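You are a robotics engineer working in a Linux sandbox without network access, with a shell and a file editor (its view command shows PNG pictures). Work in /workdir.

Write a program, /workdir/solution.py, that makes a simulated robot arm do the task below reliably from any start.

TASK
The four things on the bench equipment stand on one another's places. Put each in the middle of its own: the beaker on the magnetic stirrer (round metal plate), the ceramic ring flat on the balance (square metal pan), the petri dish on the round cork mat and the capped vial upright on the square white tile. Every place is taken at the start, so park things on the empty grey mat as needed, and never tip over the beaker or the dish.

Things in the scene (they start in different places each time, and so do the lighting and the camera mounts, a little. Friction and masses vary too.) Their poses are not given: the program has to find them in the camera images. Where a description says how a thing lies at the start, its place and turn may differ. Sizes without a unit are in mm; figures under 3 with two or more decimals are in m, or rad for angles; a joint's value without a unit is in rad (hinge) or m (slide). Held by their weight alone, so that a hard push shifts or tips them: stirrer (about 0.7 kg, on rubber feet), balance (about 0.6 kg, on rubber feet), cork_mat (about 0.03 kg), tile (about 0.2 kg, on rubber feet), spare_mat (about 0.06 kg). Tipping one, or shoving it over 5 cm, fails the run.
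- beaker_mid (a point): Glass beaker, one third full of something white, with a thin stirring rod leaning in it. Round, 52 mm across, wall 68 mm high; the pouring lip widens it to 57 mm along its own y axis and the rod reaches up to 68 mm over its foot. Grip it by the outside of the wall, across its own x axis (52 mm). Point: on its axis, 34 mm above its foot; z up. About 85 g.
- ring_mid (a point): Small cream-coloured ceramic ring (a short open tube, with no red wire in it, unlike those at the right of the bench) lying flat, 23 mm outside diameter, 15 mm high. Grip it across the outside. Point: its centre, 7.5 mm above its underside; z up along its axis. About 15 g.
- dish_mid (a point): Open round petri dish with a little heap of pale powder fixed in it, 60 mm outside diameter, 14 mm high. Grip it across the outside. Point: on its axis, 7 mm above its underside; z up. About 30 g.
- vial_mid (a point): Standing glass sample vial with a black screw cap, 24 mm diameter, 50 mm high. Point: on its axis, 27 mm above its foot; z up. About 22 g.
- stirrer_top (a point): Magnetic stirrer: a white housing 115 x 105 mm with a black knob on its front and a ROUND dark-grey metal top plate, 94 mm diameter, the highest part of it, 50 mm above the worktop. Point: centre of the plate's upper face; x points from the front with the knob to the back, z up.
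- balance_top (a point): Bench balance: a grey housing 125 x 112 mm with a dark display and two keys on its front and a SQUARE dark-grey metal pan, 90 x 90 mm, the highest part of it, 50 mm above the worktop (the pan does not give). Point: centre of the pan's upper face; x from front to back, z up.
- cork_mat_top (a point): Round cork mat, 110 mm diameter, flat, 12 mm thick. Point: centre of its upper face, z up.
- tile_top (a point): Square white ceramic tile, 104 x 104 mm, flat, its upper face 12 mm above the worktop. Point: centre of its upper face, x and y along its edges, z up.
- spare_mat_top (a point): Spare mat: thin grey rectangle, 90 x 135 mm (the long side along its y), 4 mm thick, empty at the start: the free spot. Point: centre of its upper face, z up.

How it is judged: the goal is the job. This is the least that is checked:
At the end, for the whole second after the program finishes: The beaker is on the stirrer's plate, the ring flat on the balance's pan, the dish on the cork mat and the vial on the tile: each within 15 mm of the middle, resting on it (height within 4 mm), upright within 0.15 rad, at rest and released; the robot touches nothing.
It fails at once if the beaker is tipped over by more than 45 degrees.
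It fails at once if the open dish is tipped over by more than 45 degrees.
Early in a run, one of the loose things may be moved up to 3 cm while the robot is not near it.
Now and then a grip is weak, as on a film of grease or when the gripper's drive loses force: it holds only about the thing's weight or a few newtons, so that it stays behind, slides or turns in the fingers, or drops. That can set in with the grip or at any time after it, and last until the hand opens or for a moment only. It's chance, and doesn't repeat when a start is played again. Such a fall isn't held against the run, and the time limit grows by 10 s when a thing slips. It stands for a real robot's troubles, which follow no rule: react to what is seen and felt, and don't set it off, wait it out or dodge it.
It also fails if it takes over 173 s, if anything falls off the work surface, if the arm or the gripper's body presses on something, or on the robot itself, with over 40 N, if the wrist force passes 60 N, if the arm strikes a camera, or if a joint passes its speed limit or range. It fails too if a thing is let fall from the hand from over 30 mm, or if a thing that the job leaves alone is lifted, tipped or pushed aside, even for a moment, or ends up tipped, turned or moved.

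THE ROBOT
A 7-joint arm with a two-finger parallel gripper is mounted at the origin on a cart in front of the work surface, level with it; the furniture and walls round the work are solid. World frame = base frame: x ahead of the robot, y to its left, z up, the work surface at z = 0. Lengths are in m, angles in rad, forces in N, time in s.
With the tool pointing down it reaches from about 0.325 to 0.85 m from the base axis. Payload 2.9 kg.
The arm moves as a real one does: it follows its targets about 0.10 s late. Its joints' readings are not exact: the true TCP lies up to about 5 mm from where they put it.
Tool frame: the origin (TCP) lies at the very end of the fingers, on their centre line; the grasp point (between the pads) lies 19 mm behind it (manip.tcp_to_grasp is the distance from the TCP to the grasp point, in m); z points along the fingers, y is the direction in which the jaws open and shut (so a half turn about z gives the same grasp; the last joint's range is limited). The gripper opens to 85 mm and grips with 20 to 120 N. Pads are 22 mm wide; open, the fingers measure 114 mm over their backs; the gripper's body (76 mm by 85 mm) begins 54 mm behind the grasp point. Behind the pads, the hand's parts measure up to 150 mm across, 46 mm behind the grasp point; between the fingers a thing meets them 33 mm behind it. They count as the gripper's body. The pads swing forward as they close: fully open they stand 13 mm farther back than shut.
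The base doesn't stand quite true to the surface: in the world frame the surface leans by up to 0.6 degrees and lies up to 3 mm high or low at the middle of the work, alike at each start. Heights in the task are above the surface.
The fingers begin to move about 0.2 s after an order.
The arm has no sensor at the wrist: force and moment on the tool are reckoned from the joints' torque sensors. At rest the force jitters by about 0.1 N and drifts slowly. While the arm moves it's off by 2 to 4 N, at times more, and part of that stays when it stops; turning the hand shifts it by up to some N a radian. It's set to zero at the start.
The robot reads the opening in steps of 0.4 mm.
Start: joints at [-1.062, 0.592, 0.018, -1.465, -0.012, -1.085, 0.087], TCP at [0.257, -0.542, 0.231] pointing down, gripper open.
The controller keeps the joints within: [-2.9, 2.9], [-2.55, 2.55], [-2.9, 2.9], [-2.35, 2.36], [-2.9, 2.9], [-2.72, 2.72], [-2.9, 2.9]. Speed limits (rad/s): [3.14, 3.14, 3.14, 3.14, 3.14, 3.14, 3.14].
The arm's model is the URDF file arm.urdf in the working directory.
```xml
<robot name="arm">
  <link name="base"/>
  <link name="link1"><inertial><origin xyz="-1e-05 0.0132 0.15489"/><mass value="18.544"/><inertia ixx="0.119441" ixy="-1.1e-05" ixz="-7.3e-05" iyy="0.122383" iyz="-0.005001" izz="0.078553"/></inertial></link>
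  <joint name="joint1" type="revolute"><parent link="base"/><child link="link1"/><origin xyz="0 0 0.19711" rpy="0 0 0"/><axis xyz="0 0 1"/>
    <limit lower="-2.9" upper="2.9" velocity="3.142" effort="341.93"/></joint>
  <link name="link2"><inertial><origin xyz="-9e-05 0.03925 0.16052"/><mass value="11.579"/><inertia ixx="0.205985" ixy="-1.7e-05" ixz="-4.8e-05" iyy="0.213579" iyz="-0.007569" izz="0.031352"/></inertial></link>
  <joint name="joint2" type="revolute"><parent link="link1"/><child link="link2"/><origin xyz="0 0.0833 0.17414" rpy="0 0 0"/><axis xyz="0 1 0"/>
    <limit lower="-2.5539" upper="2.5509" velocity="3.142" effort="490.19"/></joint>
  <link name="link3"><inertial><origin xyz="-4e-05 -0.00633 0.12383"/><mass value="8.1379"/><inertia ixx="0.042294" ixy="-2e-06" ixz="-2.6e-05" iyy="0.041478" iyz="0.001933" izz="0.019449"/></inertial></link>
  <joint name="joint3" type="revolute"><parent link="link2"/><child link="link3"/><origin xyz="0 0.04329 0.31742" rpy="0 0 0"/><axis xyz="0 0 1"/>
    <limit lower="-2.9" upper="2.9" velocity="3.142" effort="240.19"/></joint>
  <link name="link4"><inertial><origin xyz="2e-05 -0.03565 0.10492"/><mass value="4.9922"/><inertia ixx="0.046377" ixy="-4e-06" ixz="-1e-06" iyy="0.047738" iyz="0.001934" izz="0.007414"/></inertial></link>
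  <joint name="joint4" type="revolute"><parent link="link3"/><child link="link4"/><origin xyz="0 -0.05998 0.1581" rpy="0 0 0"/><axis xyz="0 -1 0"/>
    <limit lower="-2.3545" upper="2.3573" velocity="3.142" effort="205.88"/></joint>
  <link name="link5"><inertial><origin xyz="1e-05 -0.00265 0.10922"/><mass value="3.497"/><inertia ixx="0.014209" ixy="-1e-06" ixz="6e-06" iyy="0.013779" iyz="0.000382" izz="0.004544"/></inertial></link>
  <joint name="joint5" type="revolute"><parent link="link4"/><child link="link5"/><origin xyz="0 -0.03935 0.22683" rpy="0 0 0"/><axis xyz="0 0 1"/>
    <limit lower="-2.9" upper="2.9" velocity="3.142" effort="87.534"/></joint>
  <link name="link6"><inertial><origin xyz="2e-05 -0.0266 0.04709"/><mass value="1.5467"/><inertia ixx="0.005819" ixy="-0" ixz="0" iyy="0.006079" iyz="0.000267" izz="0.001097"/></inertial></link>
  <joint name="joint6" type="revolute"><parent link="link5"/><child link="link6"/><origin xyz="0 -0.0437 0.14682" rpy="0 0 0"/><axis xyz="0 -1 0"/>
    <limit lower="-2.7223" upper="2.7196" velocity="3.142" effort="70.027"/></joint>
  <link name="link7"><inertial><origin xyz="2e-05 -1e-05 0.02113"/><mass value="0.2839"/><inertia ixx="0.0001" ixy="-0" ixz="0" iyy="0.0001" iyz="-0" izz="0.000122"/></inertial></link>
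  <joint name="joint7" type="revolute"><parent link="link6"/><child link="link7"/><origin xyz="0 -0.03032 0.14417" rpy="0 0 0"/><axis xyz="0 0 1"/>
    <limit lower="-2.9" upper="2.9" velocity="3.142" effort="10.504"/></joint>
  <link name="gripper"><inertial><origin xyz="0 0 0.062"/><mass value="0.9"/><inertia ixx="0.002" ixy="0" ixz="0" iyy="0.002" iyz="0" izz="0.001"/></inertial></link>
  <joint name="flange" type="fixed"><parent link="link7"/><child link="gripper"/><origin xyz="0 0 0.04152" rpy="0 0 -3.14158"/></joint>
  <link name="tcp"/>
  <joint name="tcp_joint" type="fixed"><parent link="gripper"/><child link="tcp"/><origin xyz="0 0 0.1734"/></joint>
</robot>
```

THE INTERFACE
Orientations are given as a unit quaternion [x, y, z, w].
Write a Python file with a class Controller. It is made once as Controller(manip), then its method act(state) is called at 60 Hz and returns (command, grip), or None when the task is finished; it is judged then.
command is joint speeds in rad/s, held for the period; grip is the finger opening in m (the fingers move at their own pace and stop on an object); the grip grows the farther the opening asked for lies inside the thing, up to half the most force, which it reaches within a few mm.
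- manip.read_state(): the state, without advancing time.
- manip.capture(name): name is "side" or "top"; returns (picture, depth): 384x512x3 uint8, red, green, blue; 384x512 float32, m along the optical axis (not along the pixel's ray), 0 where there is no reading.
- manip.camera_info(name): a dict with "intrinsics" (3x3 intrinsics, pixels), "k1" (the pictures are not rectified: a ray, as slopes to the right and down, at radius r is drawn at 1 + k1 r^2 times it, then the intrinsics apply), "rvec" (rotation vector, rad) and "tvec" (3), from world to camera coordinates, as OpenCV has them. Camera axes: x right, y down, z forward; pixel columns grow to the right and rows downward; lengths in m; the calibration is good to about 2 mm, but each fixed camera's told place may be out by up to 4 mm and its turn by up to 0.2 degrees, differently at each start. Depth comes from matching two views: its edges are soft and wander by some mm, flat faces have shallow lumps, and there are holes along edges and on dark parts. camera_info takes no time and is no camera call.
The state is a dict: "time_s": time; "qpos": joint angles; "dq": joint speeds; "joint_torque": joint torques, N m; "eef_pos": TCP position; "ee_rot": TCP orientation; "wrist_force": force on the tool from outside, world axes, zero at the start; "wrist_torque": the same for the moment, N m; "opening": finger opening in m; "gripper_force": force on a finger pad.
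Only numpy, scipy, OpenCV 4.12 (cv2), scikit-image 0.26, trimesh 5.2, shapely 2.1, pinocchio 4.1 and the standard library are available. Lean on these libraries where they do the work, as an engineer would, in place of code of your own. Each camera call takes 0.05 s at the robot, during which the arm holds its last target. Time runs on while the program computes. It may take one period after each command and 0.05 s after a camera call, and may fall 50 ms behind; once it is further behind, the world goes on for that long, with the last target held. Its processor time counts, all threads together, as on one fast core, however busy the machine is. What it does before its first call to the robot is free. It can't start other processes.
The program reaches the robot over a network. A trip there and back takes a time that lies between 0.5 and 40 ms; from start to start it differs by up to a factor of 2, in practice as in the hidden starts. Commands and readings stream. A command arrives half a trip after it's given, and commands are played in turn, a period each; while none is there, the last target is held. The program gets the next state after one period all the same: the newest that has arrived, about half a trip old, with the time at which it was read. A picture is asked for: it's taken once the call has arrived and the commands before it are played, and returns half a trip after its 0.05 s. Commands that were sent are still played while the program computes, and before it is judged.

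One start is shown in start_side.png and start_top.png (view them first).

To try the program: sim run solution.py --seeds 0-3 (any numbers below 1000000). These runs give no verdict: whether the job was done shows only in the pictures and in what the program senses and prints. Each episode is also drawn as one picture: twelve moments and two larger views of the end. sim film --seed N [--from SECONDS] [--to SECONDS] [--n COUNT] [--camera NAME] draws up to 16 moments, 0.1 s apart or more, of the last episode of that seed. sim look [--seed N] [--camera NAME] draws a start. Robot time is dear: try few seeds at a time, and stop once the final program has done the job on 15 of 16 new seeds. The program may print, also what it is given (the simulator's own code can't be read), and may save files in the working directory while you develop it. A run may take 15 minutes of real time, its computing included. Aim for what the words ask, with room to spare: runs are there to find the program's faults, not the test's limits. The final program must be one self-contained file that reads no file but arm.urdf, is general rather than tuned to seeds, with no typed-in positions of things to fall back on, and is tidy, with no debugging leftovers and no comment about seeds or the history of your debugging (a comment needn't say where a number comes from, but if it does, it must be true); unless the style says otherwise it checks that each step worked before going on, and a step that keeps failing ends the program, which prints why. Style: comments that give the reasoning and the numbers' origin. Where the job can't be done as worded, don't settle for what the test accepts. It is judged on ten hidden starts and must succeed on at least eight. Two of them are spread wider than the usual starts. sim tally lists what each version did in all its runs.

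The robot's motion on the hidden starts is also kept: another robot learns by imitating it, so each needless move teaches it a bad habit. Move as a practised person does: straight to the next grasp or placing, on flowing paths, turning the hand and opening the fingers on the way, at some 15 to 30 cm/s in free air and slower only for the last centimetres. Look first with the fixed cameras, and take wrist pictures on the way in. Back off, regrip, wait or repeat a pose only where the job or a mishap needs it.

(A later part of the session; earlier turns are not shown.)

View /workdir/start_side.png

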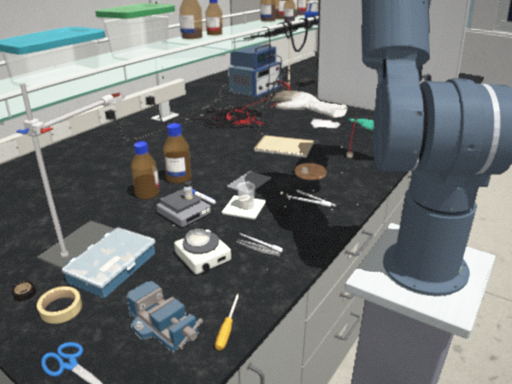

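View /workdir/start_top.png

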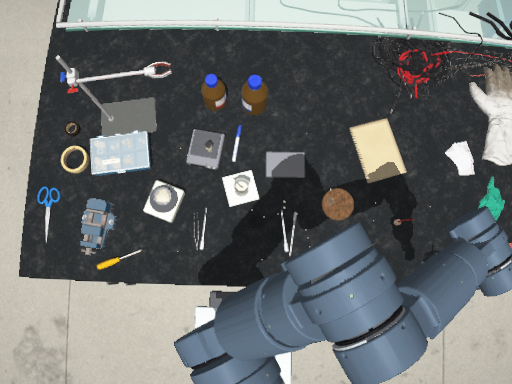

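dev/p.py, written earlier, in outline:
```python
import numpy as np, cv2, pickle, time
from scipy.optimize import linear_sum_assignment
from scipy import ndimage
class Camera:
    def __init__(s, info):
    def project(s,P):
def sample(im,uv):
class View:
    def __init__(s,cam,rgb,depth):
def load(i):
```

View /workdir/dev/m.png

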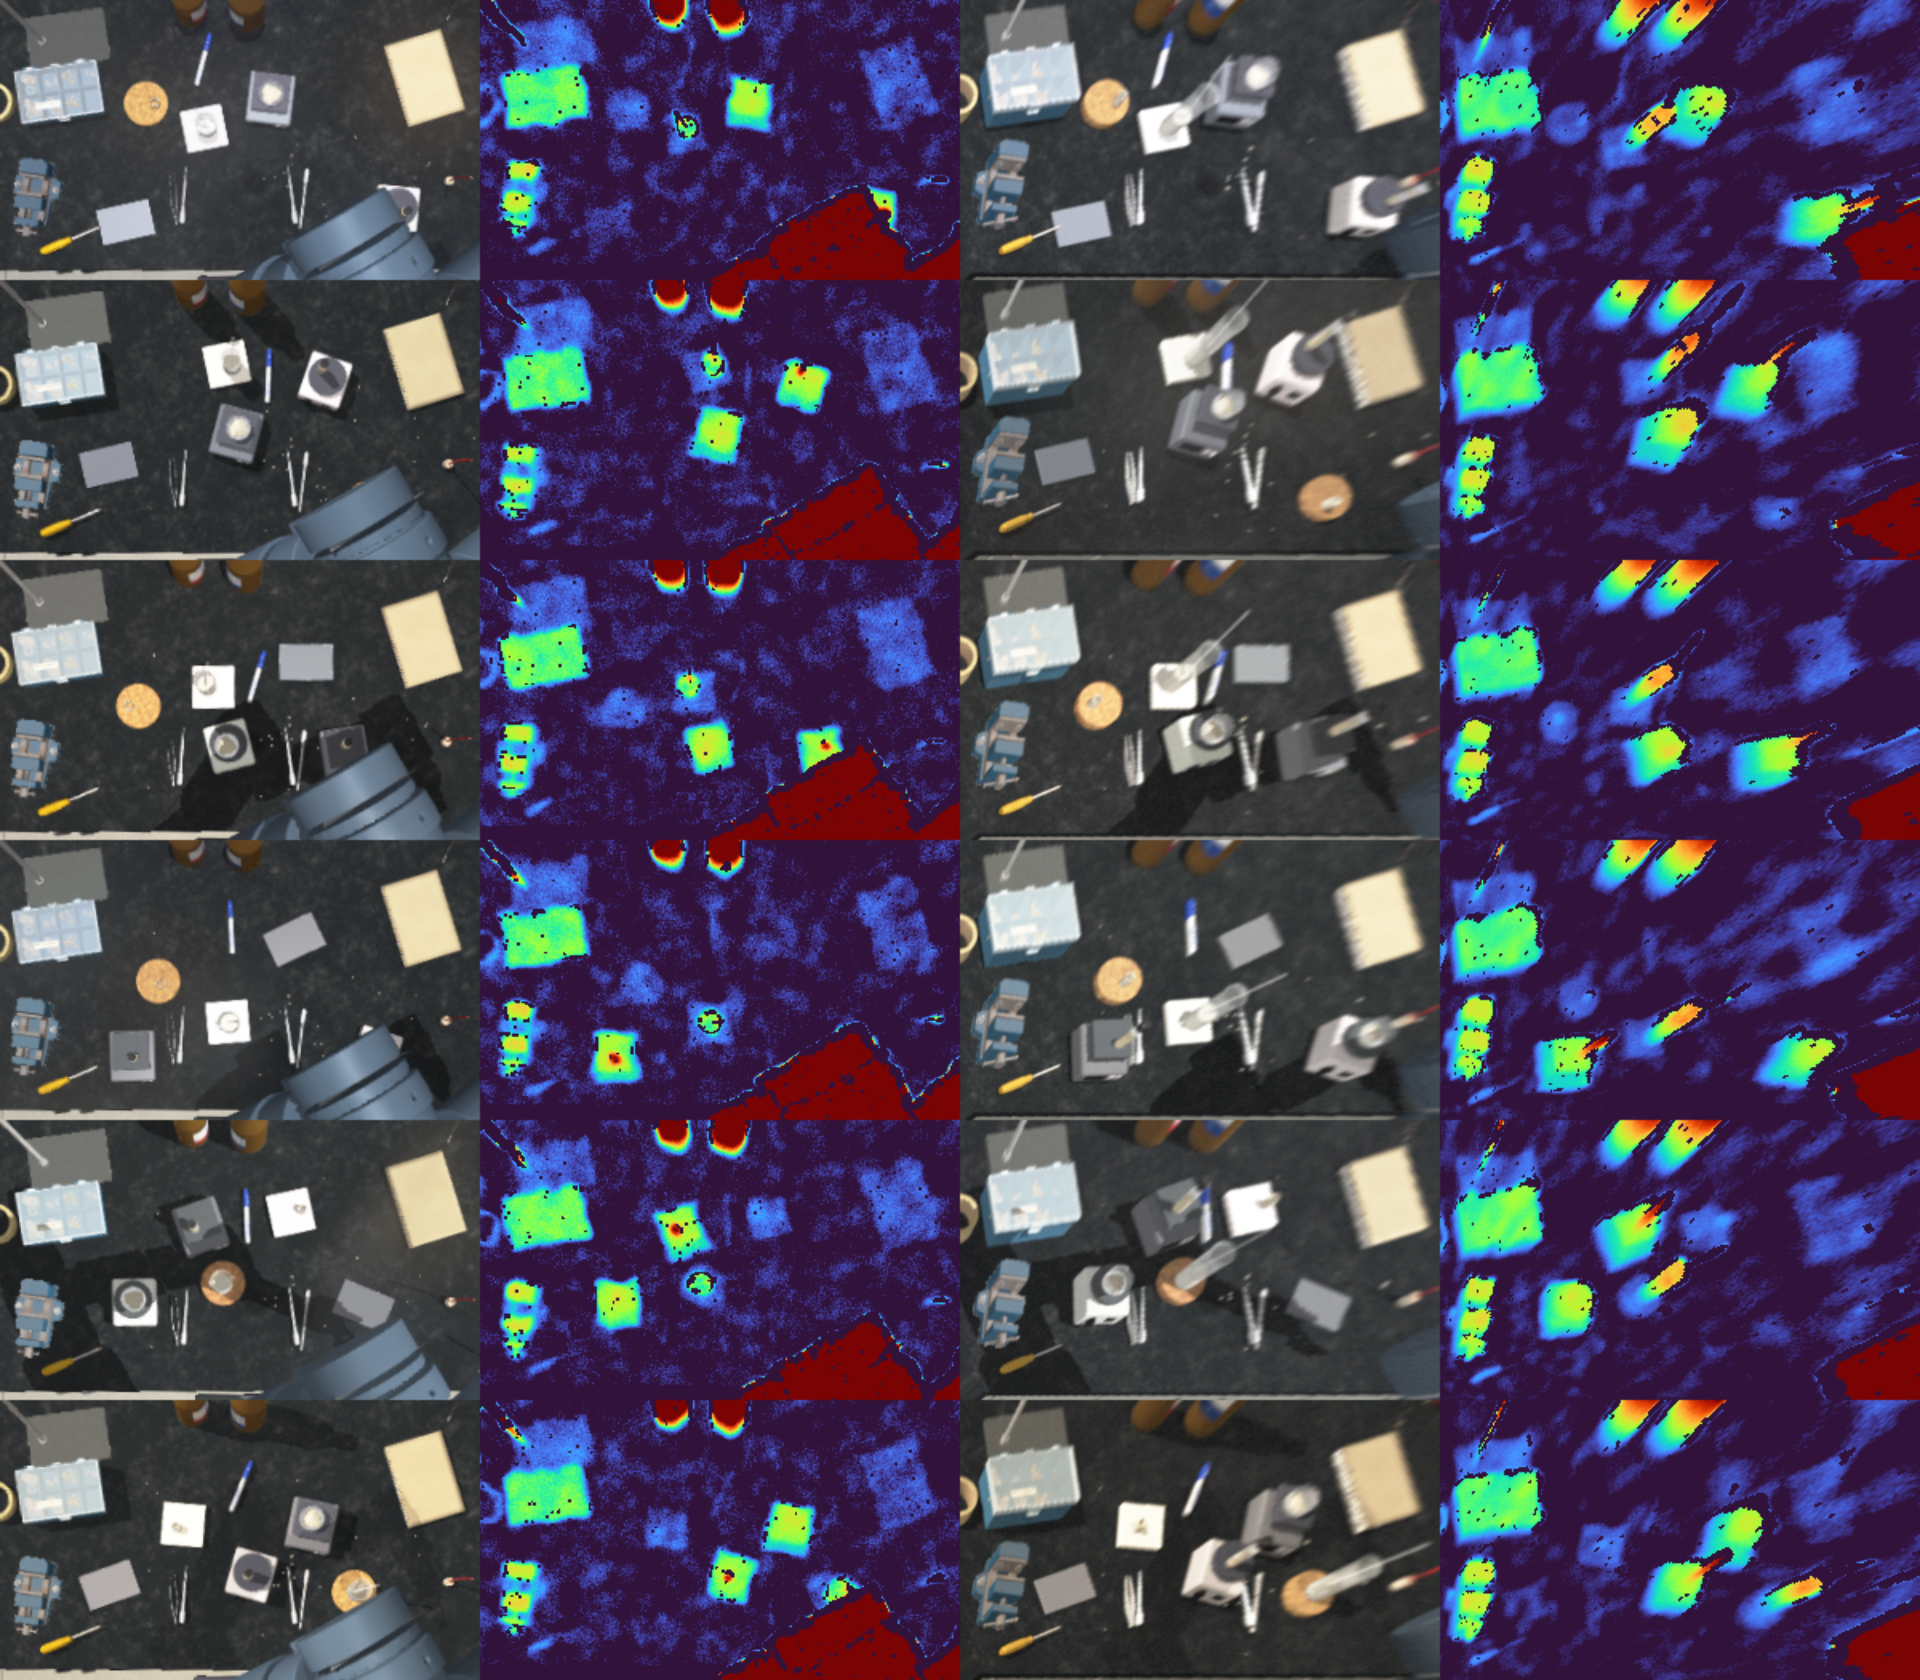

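```bash
cd /workdir/dev; cat > q.py <<'E'
from p import *
def circle(r,n=32):
    a=(np.arange(n)+.5)*2*np.pi/n; nrm=np.c_[np.cos(a),np.sin(a)]
    return r*nrm,nrm
def rect(sx,sy,ox=0.,n=9):
    t=np.linspace(-.8,.8,n); P=[];N=[]
    for nx,ny in ((1,0),(0,1),(-1,0),(0,-1)):
        P.append(np.c_[(nx-ny*t)*sx/2+ox,(ny+nx*t)*sy/2]); N.append(np.tile((nx,ny),(n,1)))
    return np.vstack(P),np.vstack(N).astype(float)
# outline, z near, z far, polarity
def shapes(g):
  return dict(
   stirrer=[(rect(.115,.105,g['so']),g['sb'],g['sh'],1),(circle(.047),g['sp'],.05,-1)],
   balance=[(rect(.125,.112,g['bo']),g['bb'],g['bh'],1),(rect(.09,.09),g['bp'],.05,0)],
   cork=[(circle(.055),g['cb'],.012,1)],
   tile=[(rect(.104,.104),g['tb'],.012,1)],
   mat=[(rect(.09,.135),g['mb'],.004,1)])
GEO=dict(so=-.008,sb=.004,sh=.04,sp=.042,bo=-.014,bb=.004,bh=.035,bp=.045,cb=.002,tb=.004,mb=.002)
TOP=dict(stirrer=.05,balance=.05,cork=.012,tile=.012,mat=.004)
def contour(shape,cam,xy,yaws,z=0.):
    p=np.vstack([o[0][0] for o in shape]); n=np.vstack([o[0][1] for o in shape])
    zn,zf,pol=np.vstack([np.tile(o[1:],(len(o[0][0]),1)) for o in shape]).T
    c,s=np.cos(yaws)[:,None],np.sin(yaws)[:,None]
    P=np.stack([xy[0]+c*p[:,0]-s*p[:,1],xy[1]+s*p[:,0]+c*p[:,1],0*c*zn],-1)
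    N=np.stack([c*n[:,0]-s*n[:,1],s*n[:,0]+c*n[:,1],0*c*zn],-1)
    P[...,2]=z+np.where(((cam.c-P)*N).sum(-1)>0,zn,zf)
    uv=cam.project(P); t=cam.project(P+1e-3*np.cross([0,0,1],N))-uv
    t/=np.linalg.norm(t,axis=-1,keepdims=True)
    return uv,np.stack([t[...,1],-t[...,0]],-1),pol
def scores(v,shape,xy,yaws,off,z=0.):
    uv,n,pol=contour(shape,v.cam,xy,yaws,z)
    c=np.array([*xy,z+shape[0][2]])
    sh=v.cam.project(c+np.c_[off,0*off[:,0]])-v.cam.project(c)
    g=sample(v.g,uv[:,None].astype(np.float32)+sh[None,:,None].astype(np.float32))
    n=n.astype(np.float32)
    a=g[...,0]*n[:,None,:,0]+g[...,1]*n[:,None,:,1]
    b=abs(g[...,0]*n[:,None,:,1]-g[...,1]*n[:,None,:,0])
    a=np.where(pol==0,abs(a),a*pol.astype(np.float32))
    return np.arcsinh(np.maximum(a-.5*b,0)/.25).mean(-1)
def grid(r,step):
    k=np.arange(-round(r/step),round(r/step)+1)*step
    return np.stack(np.meshgrid(k,k),-1).reshape(-1,2)
def fit(vs,shape,pose,levels,z=0.):
    xy,yaw=np.array(pose[:2]),pose[2]
    for r,step,dy in levels:
        off=grid(r,step); yaws=yaw+np.asarray(dy,float)
        S=sum(scores(v,shape,xy,yaws,off,z) for v in vs)/len(vs)
        i,j=np.unravel_index(S.argmax(),S.shape); xy=xy+off[j]; yaw=yaws[i]
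    return np.r_[xy,yaw],S[i,j]
def mask_arm(v):
    arm=cv2.dilate((v.h>.2).astype(np.uint8),np.ones((7,7),np.uint8))>0
    v.g[arm]=0; v.arm=arm
def disc(r0,r1):
    k=np.arange(-round(r1/G),round(r1/G)+1)*G; r=np.hypot(*np.meshgrid(k,k))
    m=((r>=r0)&(r<=r1)).astype(np.float32); return m/m.sum()
def candidates(vs,tall):
    z=.045 if tall else .008
    yes=0;seen=0
    for v in vs:
        h=np.nan_to_num(v.h,nan=1.)
        vis=(h<z+.02)&~v.arm
        R,Gc,B=np.moveaxis(v.rgb,-1,0)
        f=vis&((h>.025) if tall else (v.grey>1.3*v.bench))&(B<1.2*R)
        o=ortho(v,np.dstack([f,vis]).astype(np.float32),z)
        yes=yes+o[...,0];seen=seen+o[...,1]
    m=lambda k: cv2.filter2D(yes,-1,k)/(cv2.filter2D(seen,-1,k)+.1)
    S=m(disc(0,.052))-m(disc(.072,.088))
    S[(np.hypot(X,Y)<.3)|(np.hypot(X,Y)>.87)|(X<.27)]=0
    pk=np.argwhere((S==cv2.dilate(S,np.ones((25,25),np.uint8)))&(S>.35))
    return [(X[i,j],Y[i,j],S[i,j]) for i,j in pk]
FINE=[(.004,.002,np.radians([-4,-2,0,2,4])),(.0015,.0005,np.radians([-1,-.5,0,.5,1]))]
PER=dict(stirrer=360,balance=360,cork=6,tile=90,mat=180)
def find(vs,SH,verbose=False):
    out={}
    for tall,names in ((True,('stirrer','balance')),(False,('cork','tile','mat'))):
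        C=candidates(vs,tall); F=[[fit(vs,SH[n],(c[0],c[1],0),[(.028,.004,np.radians(np.arange(0,PER[n],6)))]+FINE) for c in C] for n in names]
        S=np.array([[f[1] for f in r] for r in F])
        if verbose: print(np.round(C,2).tolist(),'\n',S.round(2))
        for i,j in zip(*linear_sum_assignment(-S)): out[names[i]]=F[i][j][0]
    return out
if __name__=='__main__':
    SH=shapes(GEO);res={};rows=[]
    for i in range(24):
        vs=load(i)
        for v in vs: mask_arm(v)
        t=time.time();print('seed',i);o=res[i]=find(vs,SH,True);print(round(time.time()-t,2))
        v=vs[1];im=cv2.resize(v.rgb[...,::-1].astype(np.uint8),None,fx=2,fy=2)
        for (n,p),col in zip(o.items(),((0,0,255),(0,255,0),(255,0,0),(255,0,255),(0,255,255))):
            for u in contour(SH[n],v.cam,p[:2],p[2:])[0][0]: cv2.circle(im,tuple((u*2+.5).round().astype(int).tolist()),1,col,-1)
        rows.append(im[280:600,280:780])
    pickle.dump(res,open('st.pkl','wb'))
    cv2.imwrite('m.png',np.vstack([np.hstack(rows[i:i+4]) for i in range(0,24,4)]))
E
python3 q.py | tail -120
```

View /workdir/dev/m.png

```text
 [0.95 1.66 2.28 1.6  1.37 1.22 1.37 1.28 1.46 0.97]
 [0.93 1.45 1.46 1.02 2.38 0.99 1.71 1.27 1.26 1.15]]
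1.12
seed 11
[[0.52, 0.01, 0.76], [0.64, -0.2, 0.83], [0.64, 0.49, 0.53], [0.66, 0.39, 0.54], [0.7, 0.02, 0.38], [0.86, 0.13, 0.55], [0.87, -0.02, 0.59]] 
 [[1.15 1.79 0.85 0.77 1.02 0.48 0.55]
 [1.42 1.77 1.22 1.15 1.47 0.57 0.83]]
[[0.35, -0.32, 0.89], [0.4, 0.16, 0.37], [0.44, 0.5, 0.49], [0.44, 0.33, 0.8], [0.51, 0.02, 0.52], [0.64, -0.44, 0.45], [0.64, -0.21, 0.61], [0.65, 0.58, 0.47], [0.66, -0.5, 0.47], [0.7, 0.04, 0.84], [0.75, -0.41, 0.36], [0.79, 0.37, 0.4]] 
 [[1.31 0.72 0.89 0.9  0.94 0.87 1.3  1.37 1.05 1.69 0.95 0.64]
 [1.07 0.77 0.94 1.07 1.25 1.2  1.9  1.07 1.25 2.18 1.1  0.86]
 [0.78 0.95 0.92 1.99 1.22 1.42 1.55 1.35 1.4  1.46 1.35 0.81]]
1.11
seed 12
[[0.42, 0.5, 0.36], [0.47, 0.32, 0.86], [0.65, 0.5, 0.56], [0.66, 0.39, 0.6], [0.68, 0.2, 0.82], [0.68, -0.14, 0.43], [0.86, 0.13, 0.5], [0.87, -0.02, 0.61]] 
 [[0.64 2.15 0.82 0.81 1.31 1.2  0.42 0.58]
 [1.01 1.77 1.13 1.12 1.63 1.4  0.56 0.87]]
[[0.34, -0.32, 0.82], [0.4, 0.16, 0.36], [0.42, 0.51, 0.41], [0.46, -0.02, 0.91], [0.47, 0.32, 0.49], [0.63, -0.44, 0.46], [0.64, 0.58, 0.55], [0.65, -0.5, 0.47], [0.68, -0.15, 0.89], [0.75, -0.41, 0.46], [0.78, 0.38, 0.39]] 
 [[0.79 0.64 0.89 2.84 1.04 1.13 1.76 1.26 2.19 1.2  0.79]
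 [0.9  0.81 1.06 1.92 1.54 1.45 1.21 1.51 3.09 1.45 1.13]
 [1.43 1.   0.92 1.38 1.2  1.7  1.05 1.87 1.58 1.77 1.19]]
1.17
seed 13
[[0.42, 0.5, 0.36], [0.52, -0.3, 0.8], [0.56, -0.0, 0.35], [0.65, 0.5, 0.54], [0.67, 0.39, 0.57], [0.68, -0.12, 0.87], [0.86, 0.14, 0.48], [0.87, -0.02, 0.62]] 
 [[0.68 1.97 1.16 0.77 0.77 1.37 0.36 0.66]
 [1.02 1.8  1.26 1.1  1.13 1.73 0.54 1.01]]
[[0.39, 0.16, 0.36], [0.42, 0.51, 0.45], [0.48, 0.3, 0.81], [0.52, -0.3, 0.65], [0.56, -0.0, 0.88], [0.6, 0.14, 0.94], [0.64, 0.58, 0.58], [0.65, -0.5, 0.5], [0.68, -0.12, 0.54], [0.74, -0.41, 0.45], [0.78, 0.37, 0.38]] 
 [[0.7  0.81 1.09 1.31 2.02 2.58 1.75 1.21 0.93 1.15 0.72]
 [0.72 0.93 1.34 1.56 2.95 1.71 1.22 1.42 1.24 1.43 1.05]
 [0.97 0.95 2.7  1.35 1.47 1.12 1.04 1.74 1.24 1.69 1.14]]
1.12
seed 14
[[0.41, -0.25, 0.75], [0.43, 0.03, 0.86], [0.58, 0.07, 0.38], [0.64, 0.5, 0.6], [0.66, 0.39, 0.6], [0.86, 0.13, 0.51], [0.87, -0.02, 0.57]] 
 [[1.08 2.19 1.24 0.74 0.66 0.53 0.72]
 [1.32 1.92 1.43 1.08 1.2  0.66 1.13]]
[[0.4, 0.16, 0.37], [0.43, -0.26, 0.72], [0.43, 0.5, 0.46], [0.43, 0.03, 0.72], [0.53, 0.26, 0.95], [0.58, 0.07, 0.89], [0.63, -0.44, 0.46], [0.64, -0.16, 0.78], [0.64, 0.58, 0.55], [0.66, -0.5, 0.46], [0.74, -0.4, 0.46], [0.78, 0.38, 0.38]] 
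 [[0.8  0.76 0.8  1.35 2.79 2.1  1.09 1.35 1.74 1.26 1.17 0.82]
 [0.89 0.89 0.85 1.83 1.8  3.09 1.44 1.51 1.23 1.55 1.41 1.17]
 [1.01 1.05 0.9  1.54 1.14 1.47 1.45 2.82 1.14 1.82 1.66 1.  ]]
1.12
seed 15
[[0.42, 0.5, 0.4], [0.42, 0.04, 0.39], [0.44, -0.31, 0.73], [0.46, 0.3, 0.83], [0.65, 0.5, 0.54], [0.66, 0.39, 0.6], [0.86, 0.14, 0.57], [0.86, -0.02, 0.58]] 
 [[0.63 0.7  1.04 2.17 0.84 0.78 0.45 0.59]
 [0.83 0.88 1.38 1.8  1.14 1.09 0.54 0.98]]
[[0.42, 0.51, 0.37], [0.43, 0.05, 0.93], [0.46, 0.31, 0.45], [0.46, -0.31, 0.66], [0.63, -0.44, 0.42], [0.63, 0.2, 0.91], [0.64, 0.59, 0.55], [0.65, -0.5, 0.47], [0.65, 0.41, 0.36], [0.66, -0.22, 0.78], [0.74, -0.4, 0.45], [0.78, 0.38, 0.39]] 
 [[0.77 2.65 1.14 0.93 1.08 2.13 1.68 1.2  0.69 1.33 1.19 0.72]
 [0.93 1.81 1.42 1.21 1.42 3.08 1.17 1.43 0.9  1.51 1.45 1.04]
 [0.85 1.06 1.4  1.12 1.38 1.48 1.05 1.83 1.24 2.7  1.76 1.07]]
1.2
seed 16
[[0.47, 0.29, 0.86], [0.48, -0.31, 0.75], [0.65, 0.49, 0.58], [0.66, 0.38, 0.58], [0.7, 0.16, 0.4], [0.86, 0.12, 0.5], [0.87, -0.03, 0.57]] 
 [[2.13 1.38 0.81 0.66 0.69 0.46 0.59]
 [1.89 1.7  1.12 1.2  0.97 0.58 0.94]]
[[0.4, 0.15, 0.35], [0.43, 0.5, 0.44], [0.47, 0.29, 0.53], [0.48, 0.02, 0.9], [0.49, -0.3, 0.67], [0.6, -0.13, 0.78], [0.63, -0.45, 0.43], [0.64, 0.58, 0.53], [0.65, -0.51, 0.46], [0.68, 0.16, 0.93], [0.75, -0.42, 0.46], [0.79, 0.37, 0.39]] 
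 [[0.64 0.85 1.2  2.13 0.95 1.37 1.   1.66 1.21 2.5  1.19 0.73]
 [0.74 0.86 1.64 3.17 1.29 1.55 1.36 1.19 1.51 1.77 1.45 1.1 ]
 [1.01 1.   1.32 1.56 1.29 2.92 1.72 1.13 1.77 1.08 1.72 0.89]]
1.04
seed 17
[[0.44, -0.39, 0.79], [0.45, 0.5, 0.4], [0.48, 0.02, 0.43], [0.53, 0.26, 0.89], [0.64, 0.5, 0.56], [0.66, 0.38, 0.57], [0.86, 0.13, 0.56], [0.86, -0.02, 0.55]] 
 [[1.09 0.59 0.66 1.92 0.65 0.61 0.44 0.55]
 [1.42 0.89 0.99 1.7  1.1  1.23 0.56 0.95]]
[[0.39, 0.16, 0.35], [0.42, 0.5, 0.51], [0.46, -0.4, 0.71], [0.47, 0.03, 0.94], [0.54, 0.26, 0.58], [0.63, -0.44, 0.48], [0.64, -0.1, 0.86], [0.64, 0.58, 0.54], [0.65, -0.51, 0.46], [0.7, 0.14, 0.81], [0.74, -0.41, 0.48], [0.79, 0.37, 0.38]] 
 [[0.68 0.85 0.88 2.55 0.98 1.11 1.98 1.59 1.13 1.15 1.16 0.7 ]
 [0.94 0.85 1.29 1.67 1.45 1.45 2.86 1.09 1.49 1.39 1.44 1.07]
 [0.81 1.05 0.98 1.06 1.4  1.57 1.57 1.04 1.69 2.65 1.6  0.83]]
1.33
seed 18
[[0.46, 0.51, 0.36], [0.5, -0.27, 0.77], [0.56, 0.12, 0.83], [0.65, 0.5, 0.6], [0.66, 0.39, 0.56], [0.7, -0.12, 0.43], [0.86, 0.14, 0.5], [0.87, -0.02, 0.53]] 
 [[0.58 1.29 2.16 0.8  0.81 0.65 0.45 0.67]
 [0.94 1.83 1.86 1.16 1.14 0.94 0.56 1.03]]
[[0.4, 0.16, 0.37], [0.43, 0.51, 0.49], [0.48, 0.32, 0.92], [0.5, -0.26, 0.67], [0.56, -0.1, 0.72], [0.57, 0.12, 0.58], [0.64, 0.58, 0.53], [0.65, -0.5, 0.48], [0.7, -0.12, 0.93], [0.74, -0.4, 0.46], [0.78, 0.38, 0.38]] 
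 [[0.71 0.83 2.09 1.02 1.24 1.1  1.83 1.23 2.47 1.2  0.79]
 [0.76 1.03 3.23 1.32 1.41 1.66 1.26 1.48 1.76 1.44 1.16]
 [1.02 0.98 1.47 1.42 2.78 1.26 1.06 1.83 1.14 1.79 1.13]]
1.27
seed 19
[[0.35, 0.27, 0.83], [0.35, -0.3, 0.76], [0.44, 0.02, 0.4], [0.65, 0.5, 0.58], [0.67, 0.39, 0.6], [0.86, 0.14, 0.48], [0.87, -0.02, 0.58]] 
 [[1.21 0.95 1.12 0.76 0.62 0.48 0.6 ]
 [1.51 1.06 1.3  1.09 1.15 0.55 1.05]]
[[0.36, 0.27, 0.55], [0.38, -0.32, 0.64], [0.43, 0.51, 0.47], [0.44, 0.03, 0.89], [0.55, 0.2, 0.95], [0.63, -0.44, 0.45], [0.64, 0.58, 0.57], [0.65, -0.14, 0.78], [0.66, -0.5, 0.48], [0.75, -0.4, 0.46], [0.78, 0.38, 0.37]] 
 [[0.84 0.83 0.88 2.   2.68 1.11 1.64 1.23 1.27 1.2  0.72]
 [1.38 0.75 0.82 2.99 1.77 1.45 1.15 1.49 1.54 1.45 1.1 ]
 [0.96 0.86 1.05 1.52 1.09 1.68 1.09 2.81 1.83 1.7  0.92]]
1.15
seed 20
[[0.44, 0.26, 0.87], [0.49, 0.03, 0.39], [0.62, 0.1, 0.78], [0.65, 0.49, 0.57], [0.66, 0.39, 0.54], [0.86, 0.12, 0.53], [0.87, -0.02, 0.53]] 
 [[1.92 0.67 0.99 0.85 0.8  0.55 0.66]
 [1.83 0.83 1.4  1.26 1.21 0.86 1.  ]]
[[0.4, 0.17, 0.36], [0.42, 0.5, 0.48], [0.44, -0.3, 0.76], [0.44, 0.27, 0.58], [0.49, 0.04, 0.92], [0.64, 0.1, 0.62], [0.64, 0.02, 0.36], [0.64, 0.58, 0.48], [0.66, -0.52, 0.46], [0.67, -0.13, 0.84], [0.75, -0.42, 0.44], [0.79, 0.37, 0.38]] 
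 [[0.82 1.04 1.09 1.16 2.14 0.87 0.83 1.65 1.18 2.   1.1  0.73]
 [0.86 1.04 1.25 1.52 1.38 1.16 1.12 1.17 1.52 2.87 1.24 1.04]
 [1.2  0.97 2.13 1.08 1.   1.08 1.08 1.2  1.71 1.69 1.35 0.86]]
1.19
seed 21
[[0.44, 0.05, 0.82], [0.6, -0.02, 0.41], [0.63, 0.18, 0.8], [0.66, 0.5, 0.56], [0.67, 0.39, 0.55], [0.85, 0.13, 0.52], [0.86, -0.02, 0.57]] 
 [[1.88 1.16 1.25 0.72 0.73 0.38 0.65]
 [1.81 1.32 1.49 1.04 1.04 0.51 0.91]]
[[0.42, 0.51, 0.47], [0.45, 0.06, 0.57], [0.49, 0.36, 0.94], [0.52, -0.29, 0.75], [0.6, -0.02, 0.88], [0.63, 0.18, 0.48], [0.64, 0.59, 0.55], [0.66, -0.5, 0.48], [0.74, -0.4, 0.42], [0.78, 0.38, 0.39]] 
 [[0.79 1.14 2.05 1.31 1.78 0.86 1.4  1.12 1.17 0.6 ]
 [0.76 1.58 1.44 1.52 2.35 1.18 1.08 1.24 1.37 0.94]
 [1.06 1.14 1.   2.09 1.4  1.08 0.98 1.69 1.64 0.92]]
1.05
seed 22
[[0.42, -0.01, 0.38], [0.48, 0.34, 0.85], [0.65, 0.5, 0.54], [0.66, 0.39, 0.57], [0.66, 0.22, 0.78], [0.86, 0.13, 0.5], [0.86, -0.02, 0.61]] 
 [[1.19 2.02 0.81 0.82 1.26 0.43 0.59]
 [1.41 1.75 1.13 1.04 1.64 0.58 0.85]]
[[0.39, -0.35, 0.91], [0.4, 0.16, 0.36], [0.42, -0.0, 0.89], [0.42, 0.51, 0.42], [0.48, 0.35, 0.58], [0.63, -0.44, 0.43], [0.64, -0.14, 0.77], [0.64, 0.58, 0.53], [0.65, -0.5, 0.48], [0.67, 0.22, 0.55], [0.74, -0.41, 0.44], [0.79, 0.37, 0.4]] 
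 [[2.   0.66 2.04 0.79 1.09 1.12 1.18 1.67 1.22 0.91 1.22 0.72]
 [1.44 0.74 2.99 1.03 1.53 1.52 1.31 1.17 1.43 1.3  1.53 1.01]
 [1.19 0.98 1.54 0.92 1.19 1.42 2.56 1.1  1.84 1.12 1.76 1.15]]
1.1
seed 23
[[0.41, -0.3, 0.51], [0.42, 0.5, 0.4], [0.45, -0.02, 0.83], [0.58, -0.17, 0.81], [0.65, 0.49, 0.54], [0.66, 0.39, 0.57], [0.86, 0.13, 0.49], [0.86, -0.02, 0.65]] 
 [[0.58 0.65 2.09 1.28 0.87 0.91 0.52 0.66]
 [0.84 0.97 1.78 1.63 1.23 1.14 0.63 0.91]]
[[0.4, 0.16, 0.39], [0.42, -0.28, 0.86], [0.42, 0.5, 0.5], [0.43, 0.33, 0.77], [0.45, -0.02, 0.59], [0.58, 0.14, 0.91], [0.6, -0.17, 0.54], [0.64, 0.58, 0.54], [0.65, -0.5, 0.48], [0.74, -0.4, 0.41], [0.78, 0.37, 0.39]] 
 [[0.7  1.85 0.88 0.88 1.15 2.18 1.03 1.86 1.31 0.98 0.74]
 [0.77 1.26 0.86 1.05 1.74 3.01 1.25 1.32 1.49 1.36 1.04]
 [1.08 0.98 0.96 2.56 1.5  1.61 1.42 1.05 1.52 1.42 1.18]]
1.24
```

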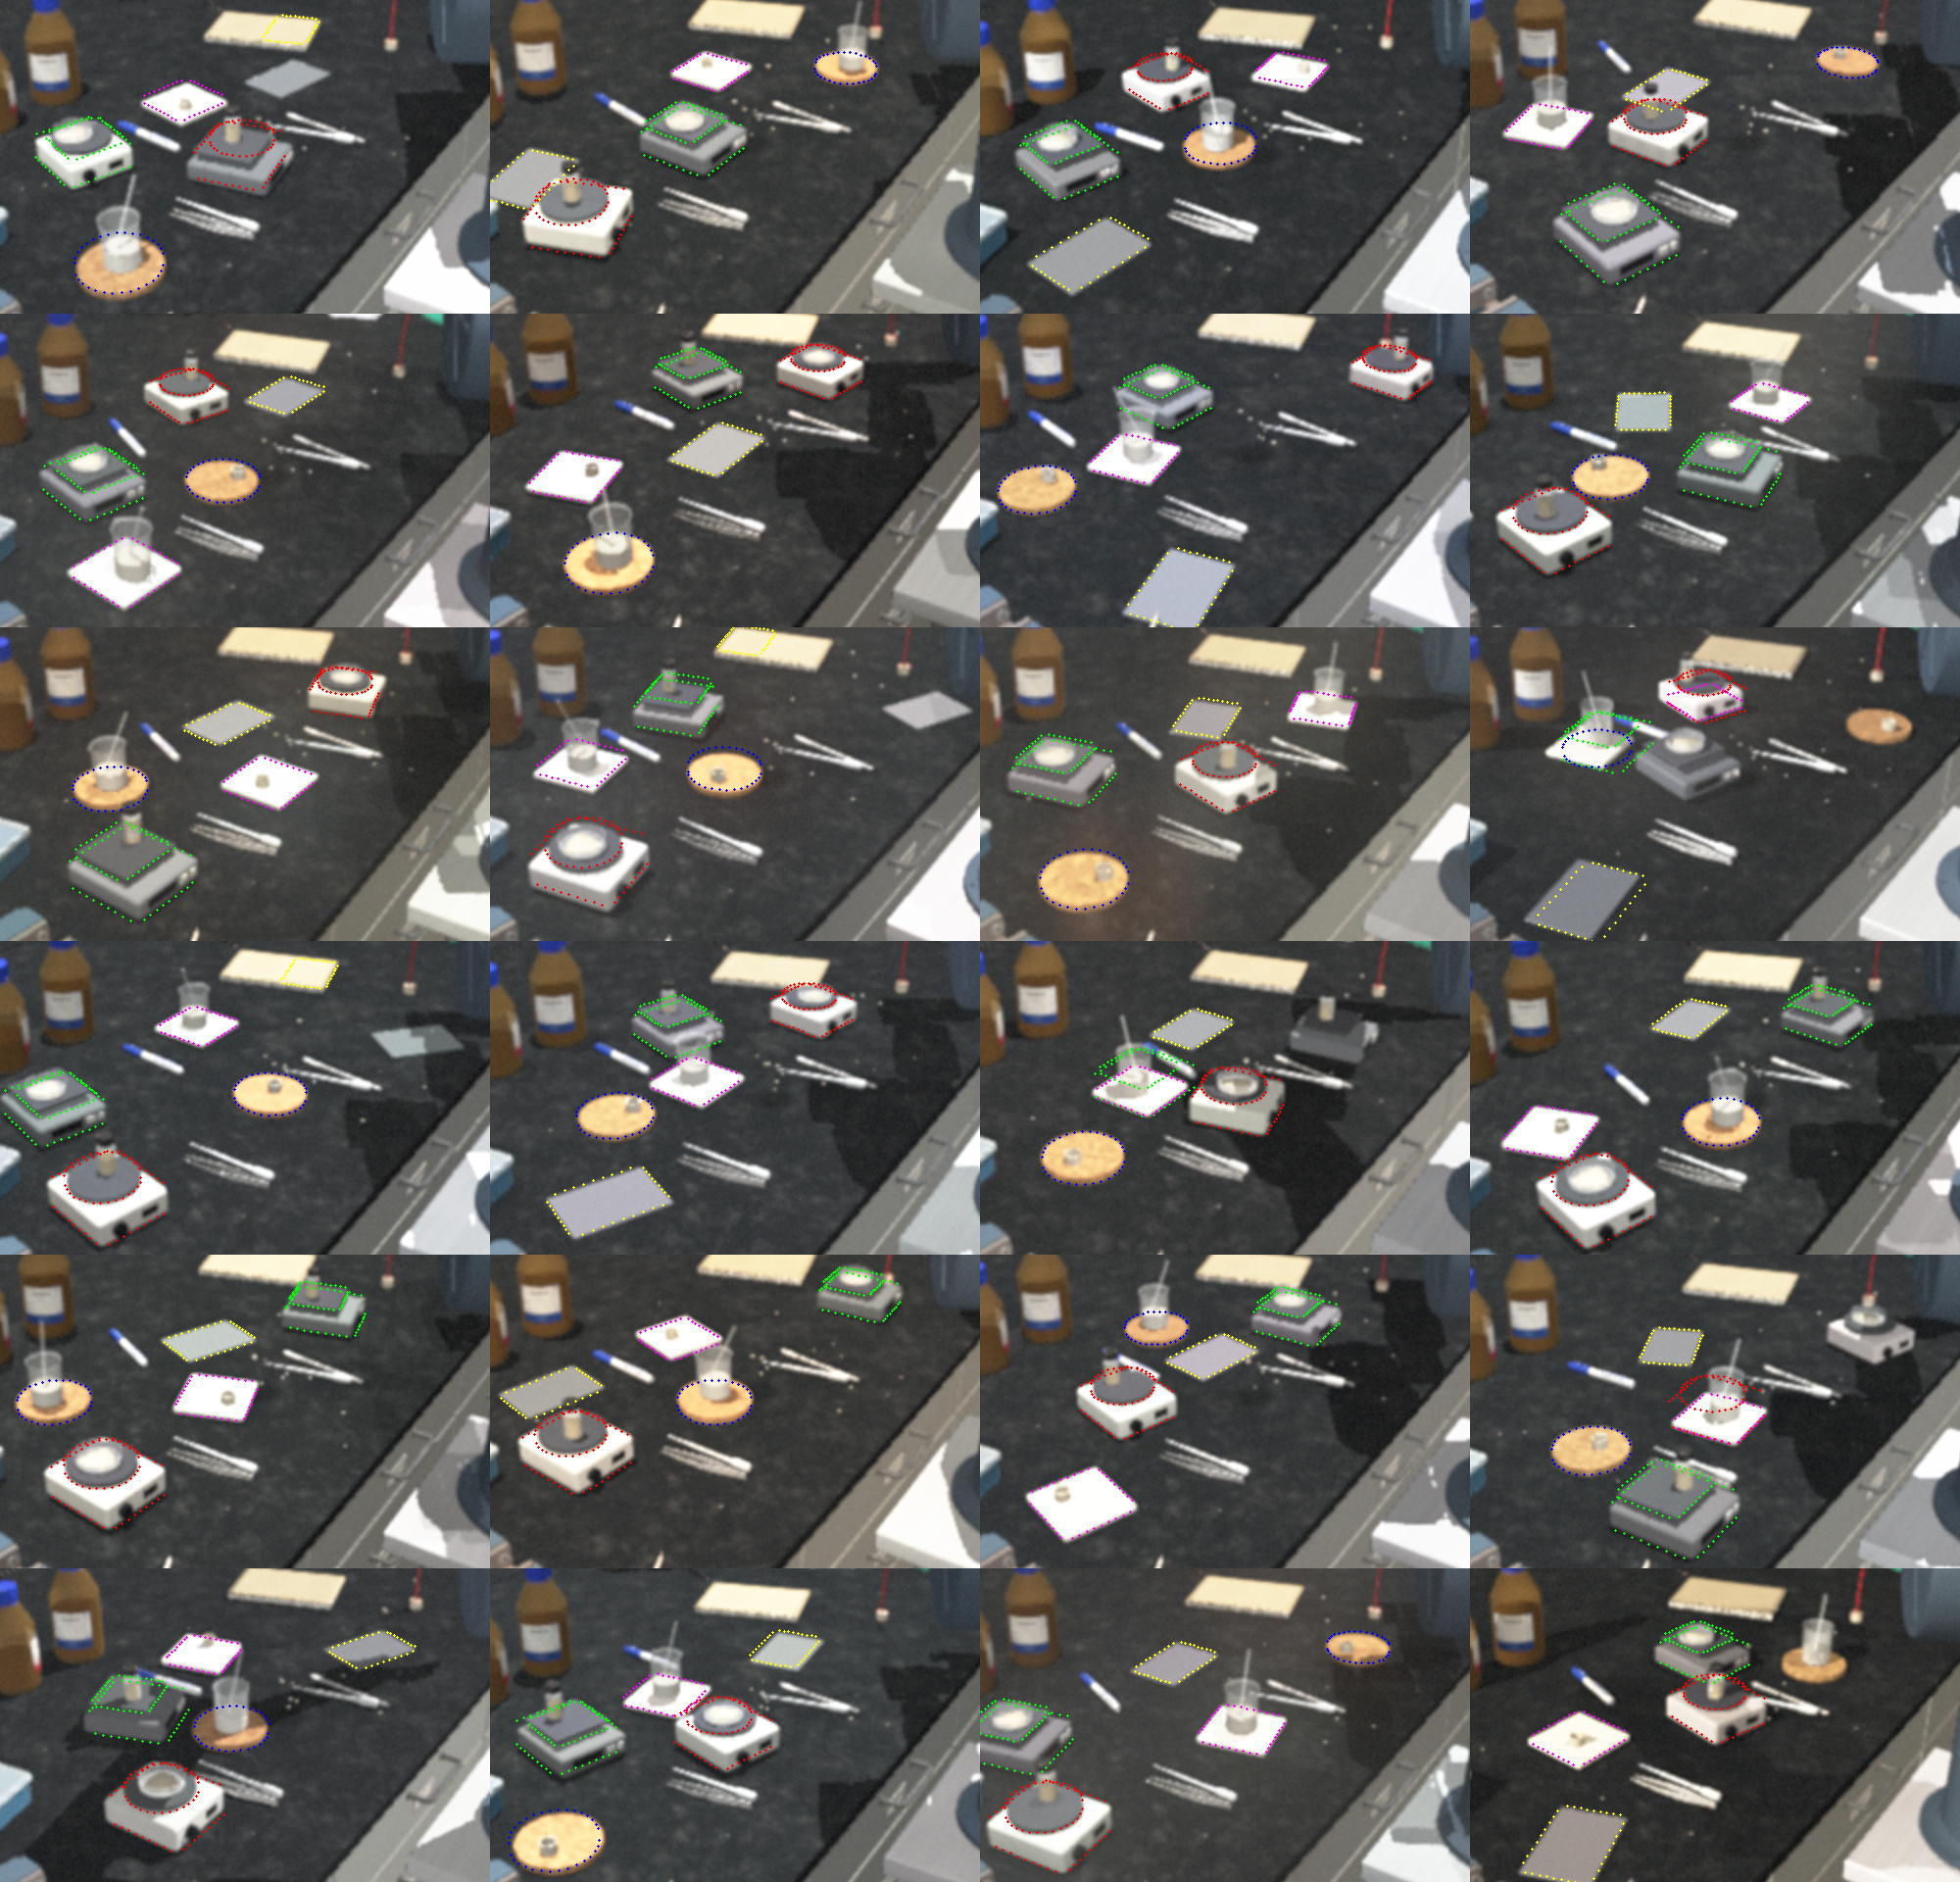

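```bash
cd /workdir/dev; cat > r.py <<'E'
from q import *
def region(vs,z,test):
    yes=0;seen=0
    for v in vs:
        h=np.nan_to_num(v.h,nan=1.)
        vis=(h<z+.02)&~v.arm
        o=ortho(v,np.dstack([vis&test(v,h),vis]).astype(np.float32),z)
        yes=yes+o[...,0];seen=seen+o[...,1]
    m=lambda k: cv2.filter2D(yes,-1,k)/(cv2.filter2D(seen,-1,k)+.1)
    S=m(disc(0,.052))-m(disc(.072,.088))
    S[(np.hypot(X,Y)<.28)|(np.hypot(X,Y)>.87)]=0
    return S
def peaks(S,n,taken):
    out=[];S=S.copy()
    for p in taken: S[np.hypot(X-p[0],Y-p[1])<.095]=0
    for k in range(n+1):
        i=np.unravel_index(S.argmax(),S.shape);p=(X[i],Y[i],S[i]);out.append(p);S[np.hypot(X-p[0],Y-p[1])<.095]=0
    print(np.round([o[2] for o in out],2),end=' ')
    return out[:n]
def vis(v,xy,z):
    p,_=circle(.06,16); return 1-sample(v.arm.astype(np.float32),v.cam.project(np.c_[p+xy[:2],np.full(16,z)])[None]).mean()
def find(vs,SH):
    T=peaks(region(vs,.045,lambda v,h:h>.025),2,[])
    C=peaks(region(vs,.01,lambda v,h:(v.rgb[...,0]>1.5*v.rgb[...,2])&(v.grey>v.bench)),1,T)
    Fl=peaks(region(vs,.008,lambda v,h:(v.grey>1.3*v.bench)&(v.rgb[...,0]<1.25*v.rgb[...,2])),2,T+C)
    out={}
    for names,Cs in ((('stirrer','balance'),T),(('cork',),C),(('tile','mat'),Fl)):
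        F=[[[fit([v],SH[n],(c[0],c[1],0),[(.024,.004,np.radians(np.arange(0,PER[n],6)))]+FINE) if vis(v,np.array(c),TOP[n])>.6 else None for v in vs] for c in Cs] for n in names]
        S=np.array([[np.mean([a[1] for a in f if a]) for f in r] for r in F])
        if len(S)>1: print('margin %.2f'%abs(S[0,0]+S[1,1]-S[0,1]-S[1,0]),end=' ')
        for i,j in zip(*linear_sum_assignment(-S)): out[names[i]]=[a and a[0] for a in F[i][j]]
    return out
if __name__=='__main__':
    SH=shapes(GEO);res={}
    for i in range(24):
        vs=load(i)
        for v in vs: mask_arm(v)
        t=time.time();print('seed',i,end=' ');o=res[i]=find(vs,SH);print(round(time.time()-t,2))
        print('     ',*[f"{n[:3]} {np.degrees((p[1][2]+np.pi/2)%np.pi-np.pi/2):.0f} {((p[1]-p[0])[:2]*1e3).round(1)} {np.degrees(p[1][2]-p[0][2]):.0f}" for n,p in o.items() if p[0] is not None])
    pickle.dump(res,open('st.pkl','wb'))
    # mean rectified top view of each station
    rows=[]
    for n in SH:
        acc=[]
        for i in range(24):
            p=res[i][n][0]
            if p is None: continue
            v=load(i)[0];k=np.arange(-90,90,.5)*1e-3;a,b=np.meshgrid(k,k,indexing='ij');c,s=np.cos(p[2]),np.sin(p[2])
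            acc.append(sample(v.rgb,v.cam.project(np.dstack([p[0]+c*a-s*b,p[1]+s*a+c*b,a*0+TOP[n]]))))
        rows.append(np.median(acc,0)[::-1,::-1,::-1])
    cv2.imwrite('m.png',np.hstack(rows))
E
python3 r.py
```

View /workdir/dev/m.png

```text
seed 0 [0.79 0.72 0.63] [0.81 0.28] [0.85 0.79 0.7 ] margin 0.54 margin 1.68 0.31
      sti -19 [-12.5  10.5] 0 bal -78 [-18.5  21. ] 94 cor 4 [-11.    8.5] 5 til 76 [-12.5  15. ] -1 mat -80 [-50.   16.5] -69
seed 1 [0.88 0.83 0.67] [0.76 0.45] [0.86 0.76 0.76] margin 0.81 margin 2.52 0.28
      sti 18 [ 2.  -5.5] 0 bal -5 [ 0.  -8.5] -1 cor 0 [ 1. -8.] 1 til -2 [ 1.5 -5.5] -0 mat 8 [ 2. -8.] -1
seed 2 [0.75 0.73 0.64] [0.75 0.32] [0.83 0.79 0.79] margin 0.57 margin 2.78 0.3
      sti -15 [-3. 10.] 2 bal -18 [-0.5  4.5] 1 cor -1 [-4.5 12.5] -4 til 6 [-4. 16.] 0 mat -8 [-4.   8.5] 1
seed 3 [0.86 0.82 0.63] [0.87 0.25] [0.9  0.83 0.77] margin 0.78 margin 2.40 0.29
      sti 3 [ 3.  -0.5] -0 bal -15 [-8.5 -1.5] -181 cor -1 [ 2.5 -6.5] -6 til 18 [ 6. -3.] -1 mat 2 [ 3.  -2.5] -0
seed 4 [0.8  0.79 0.67] [0.88 0.25] [0.89 0.76 0.7 ] margin 0.26 margin 2.79 0.29
      sti -19 [0. 7.] -2 bal -16 [11.5 -2. ] -1 cor -5 [0.  6.5] -10 til 85 [0. 3.] 1 mat -2 [ 0.5 12.5] 1
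seed 5 [0.82 0.79 0.64] [0.76 0.38] [0.89 0.79 0.75] margin 0.33 margin 3.12 0.29
      sti -11 [-0.5 -1.5] -1 bal -19 [-8.5  1.5] -181 cor 2 [ 1.5 -1.5] 7 til 14 [ 2.5 -0.5] -1 mat -1 [-0.5  3.5] -1
seed 6 [0.79 0.7  0.66] [0.89 0.32] [0.89 0.79 0.77] margin 0.26 margin 2.80 0.23
      bal -8 [ 0.  -4.5] -1 cor -3 [0.5 0.5] 2 til 12 [0.5 2. ] 1 mat 12 [-0.5  5.5] -2
seed 7 [0.84 0.77 0.64] [0.9  0.24] [0.78 0.77 0.74] margin 0.87 margin 2.62 0.25
      sti -11 [0.  0.5] 0 bal -74 [18.5  5.5] -88 cor -5 [ 1. -1.] -1 til 2 [-1.  1.] 0 mat 38 [-1.5  2. ] -1
seed 8 [0.88 0.81 0.66] [0.82 0.48] [0.88 0.78 0.72] margin 0.23 margin 3.05 0.25
      sti -76 [ 0. -7.] 90 bal 86 [1. 0.] -268 cor -1 [  5.5 -11. ] -3 til 87 [ 2.5 -8. ] 1 mat -10 [ 1.5 -6.5] 1
seed 9 [0.8  0.77 0.6 ] [0.8  0.24] [0.82 0.77 0.76] margin 0.51 margin 2.70 0.23
      sti 10 [-9.5  8.5] -1 bal -71 [-21.5  21.5] 92 cor -3 [-11.5  15.5] -1 til 11 [-12.   11.5] -1
seed 10 [0.77 0.76 0.62] [0.88 0.38] [0.83 0.78 0.76] margin 0.65 margin 2.05 0.24
      sti -15 [-2.5  7.5] -1 bal -74 [-3.5 13. ] 92 cor 2 [-4.5  6.5] 1 til 16 [-5.5 12.5] -4 mat 17 [-5. 13.] -2
seed 11 [0.83 0.76 0.68] [0.77 0.43] [0.84 0.8  0.72] margin 0.46 margin 2.66 0.26
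      sti -23 [17. -2.] -3 bal -19 [15.5 -3. ] -3 til 12 [15.   5.5] 1 mat 13 [12.  4.] 0
seed 12 [0.86 0.82 0.66] [0.6  0.25] [0.89 0.82 0.72] margin 0.54 margin 2.46 0.24
      sti -12 [-0.5  1. ] 1 bal -16 [15. -6.] 1 cor 1 [1.  1.5] -4 til -0 [2.5 1.5] 1
seed 13 [0.87 0.8  0.63] [0.88 0.24] [0.88 0.81 0.74] margin 0.55 margin 2.96 0.25
      sti -13 [-7.5  3.5] -3 bal -21 [-0.5 -1.5] -1 cor 2 [-6.5  1. ] -2 til 86 [-4.5  0. ] -0 mat -25 [-6.5  1.5] 1
seed 14 [0.86 0.75 0.63] [0.88 0.46] [0.89 0.78 0.74] margin 0.44 margin 2.78 0.25
      sti 13 [3. 1.] -2 bal -89 [-5.  2.] 82 cor 4 [ 1.5 -0.5] -0 til 1 [1.5 0. ] 0 mat 0 [0.5 3.5] 0
seed 15 [0.83 0.73 0.66] [0.8  0.24] [0.91 0.78 0.72] margin 0.66 margin 2.95 0.25
      sti -18 [-2.5  0.5] 0 bal 87 [-3.5 17.5] -268 cor 5 [-3.   0.5] 0 til 16 [-3.5  1.5] -1 mat 4 [-7.5  6. ] 0
seed 16 [0.86 0.75 0.62] [0.8  0.33] [0.9  0.78 0.73] margin 0.65 margin 2.92 0.26
      sti -5 [4. 0.] 2 bal -78 [-4.  2.] 88 cor -1 [ 7.5 -3.5] -2 til 18 [ 4. -1.] -1 mat -23 [2.  2.5] -0
seed 17 [0.89 0.79 0.67] [0.83 0.49] [0.83 0.81 0.78] margin 0.70 margin 2.74 0.25
      sti -8 [ 3.  -7.5] -3 bal -80 [-3.  -8.5] 97 cor 1 [ 2.  -4.5] 3 til 71 [ 5.  -8.5] 1 mat -16 [ 4.5 -4. ] 0
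seed 18 [0.83 0.77 0.63] [0.77 0.35] [0.92 0.77 0.76] margin 0.62 margin 1.87 0.26
      sti -17 [-1.  1.] 0 bal -79 [-10.5  16.5] 98 cor 3 [-2.  0.] 6 til 71 [-1.5  0. ] 0 mat -82 [-43.  10.] -71
seed 19 [0.83 0.76 0.64] [0.88 0.36] [0.89 0.78 0.76] margin 0.21 margin 2.73 0.22
      bal -81 [ 0.  -9.5] 98 cor -2 [ 1.  -0.5] -4 til 5 [2. 0.] 0 mat 25 [0.5 1. ] -1
seed 20 [0.87 0.78 0.63] [0.79 0.5 ] [0.84 0.76 0.74] margin 0.71 margin 2.04 0.27
      sti 0 [8.5 1.5] -0 bal -70 [5.  0.5] 91 cor 4 [6.  3.5] 5 til 12 [ 8. -2.] -1 mat -22 [4. 4.] 0
seed 21 [0.82 0.8  0.64] [0.72 0.24] [0.88 0.75 0.74] margin 0.58 margin 2.69 0.28
      sti -21 [-9.5  1.5] -5 bal -17 [-13.   -3.5] -1 cor -1 [-12.5  -1.5] -3 til 7 [-12.   1.] -1 mat 7 [-14.5   9.5] -0
seed 22 [0.85 0.78 0.6 ] [0.82 0.33] [0.89 0.77 0.74] margin 0.55 margin 2.78 0.29
      sti 5 [-2.   0.5] -0 bal -75 [-0.5  5.5] 92 cor -5 [-4. 10.] -8 til 11 [-2.   2.5] -0 mat 1 [-6.  8.] 0
seed 23 [0.83 0.81 0.62] [0.7  0.53] [0.88 0.77 0.71] margin 0.61 margin 3.09 0.3
      sti -15 [-4.   4.5] 0 bal 82 [-1.5 11.5] -266 cor -1 [-5.5 13.5] -2 til 86 [-5.   7.5] 1 mat 19 [-5.5  6. ] 0
[ WARN:0@21.442] global loadsave.cpp:1063 imwrite_ Unsupported depth image for selected encoder is fallbacked to CV_8U.
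```

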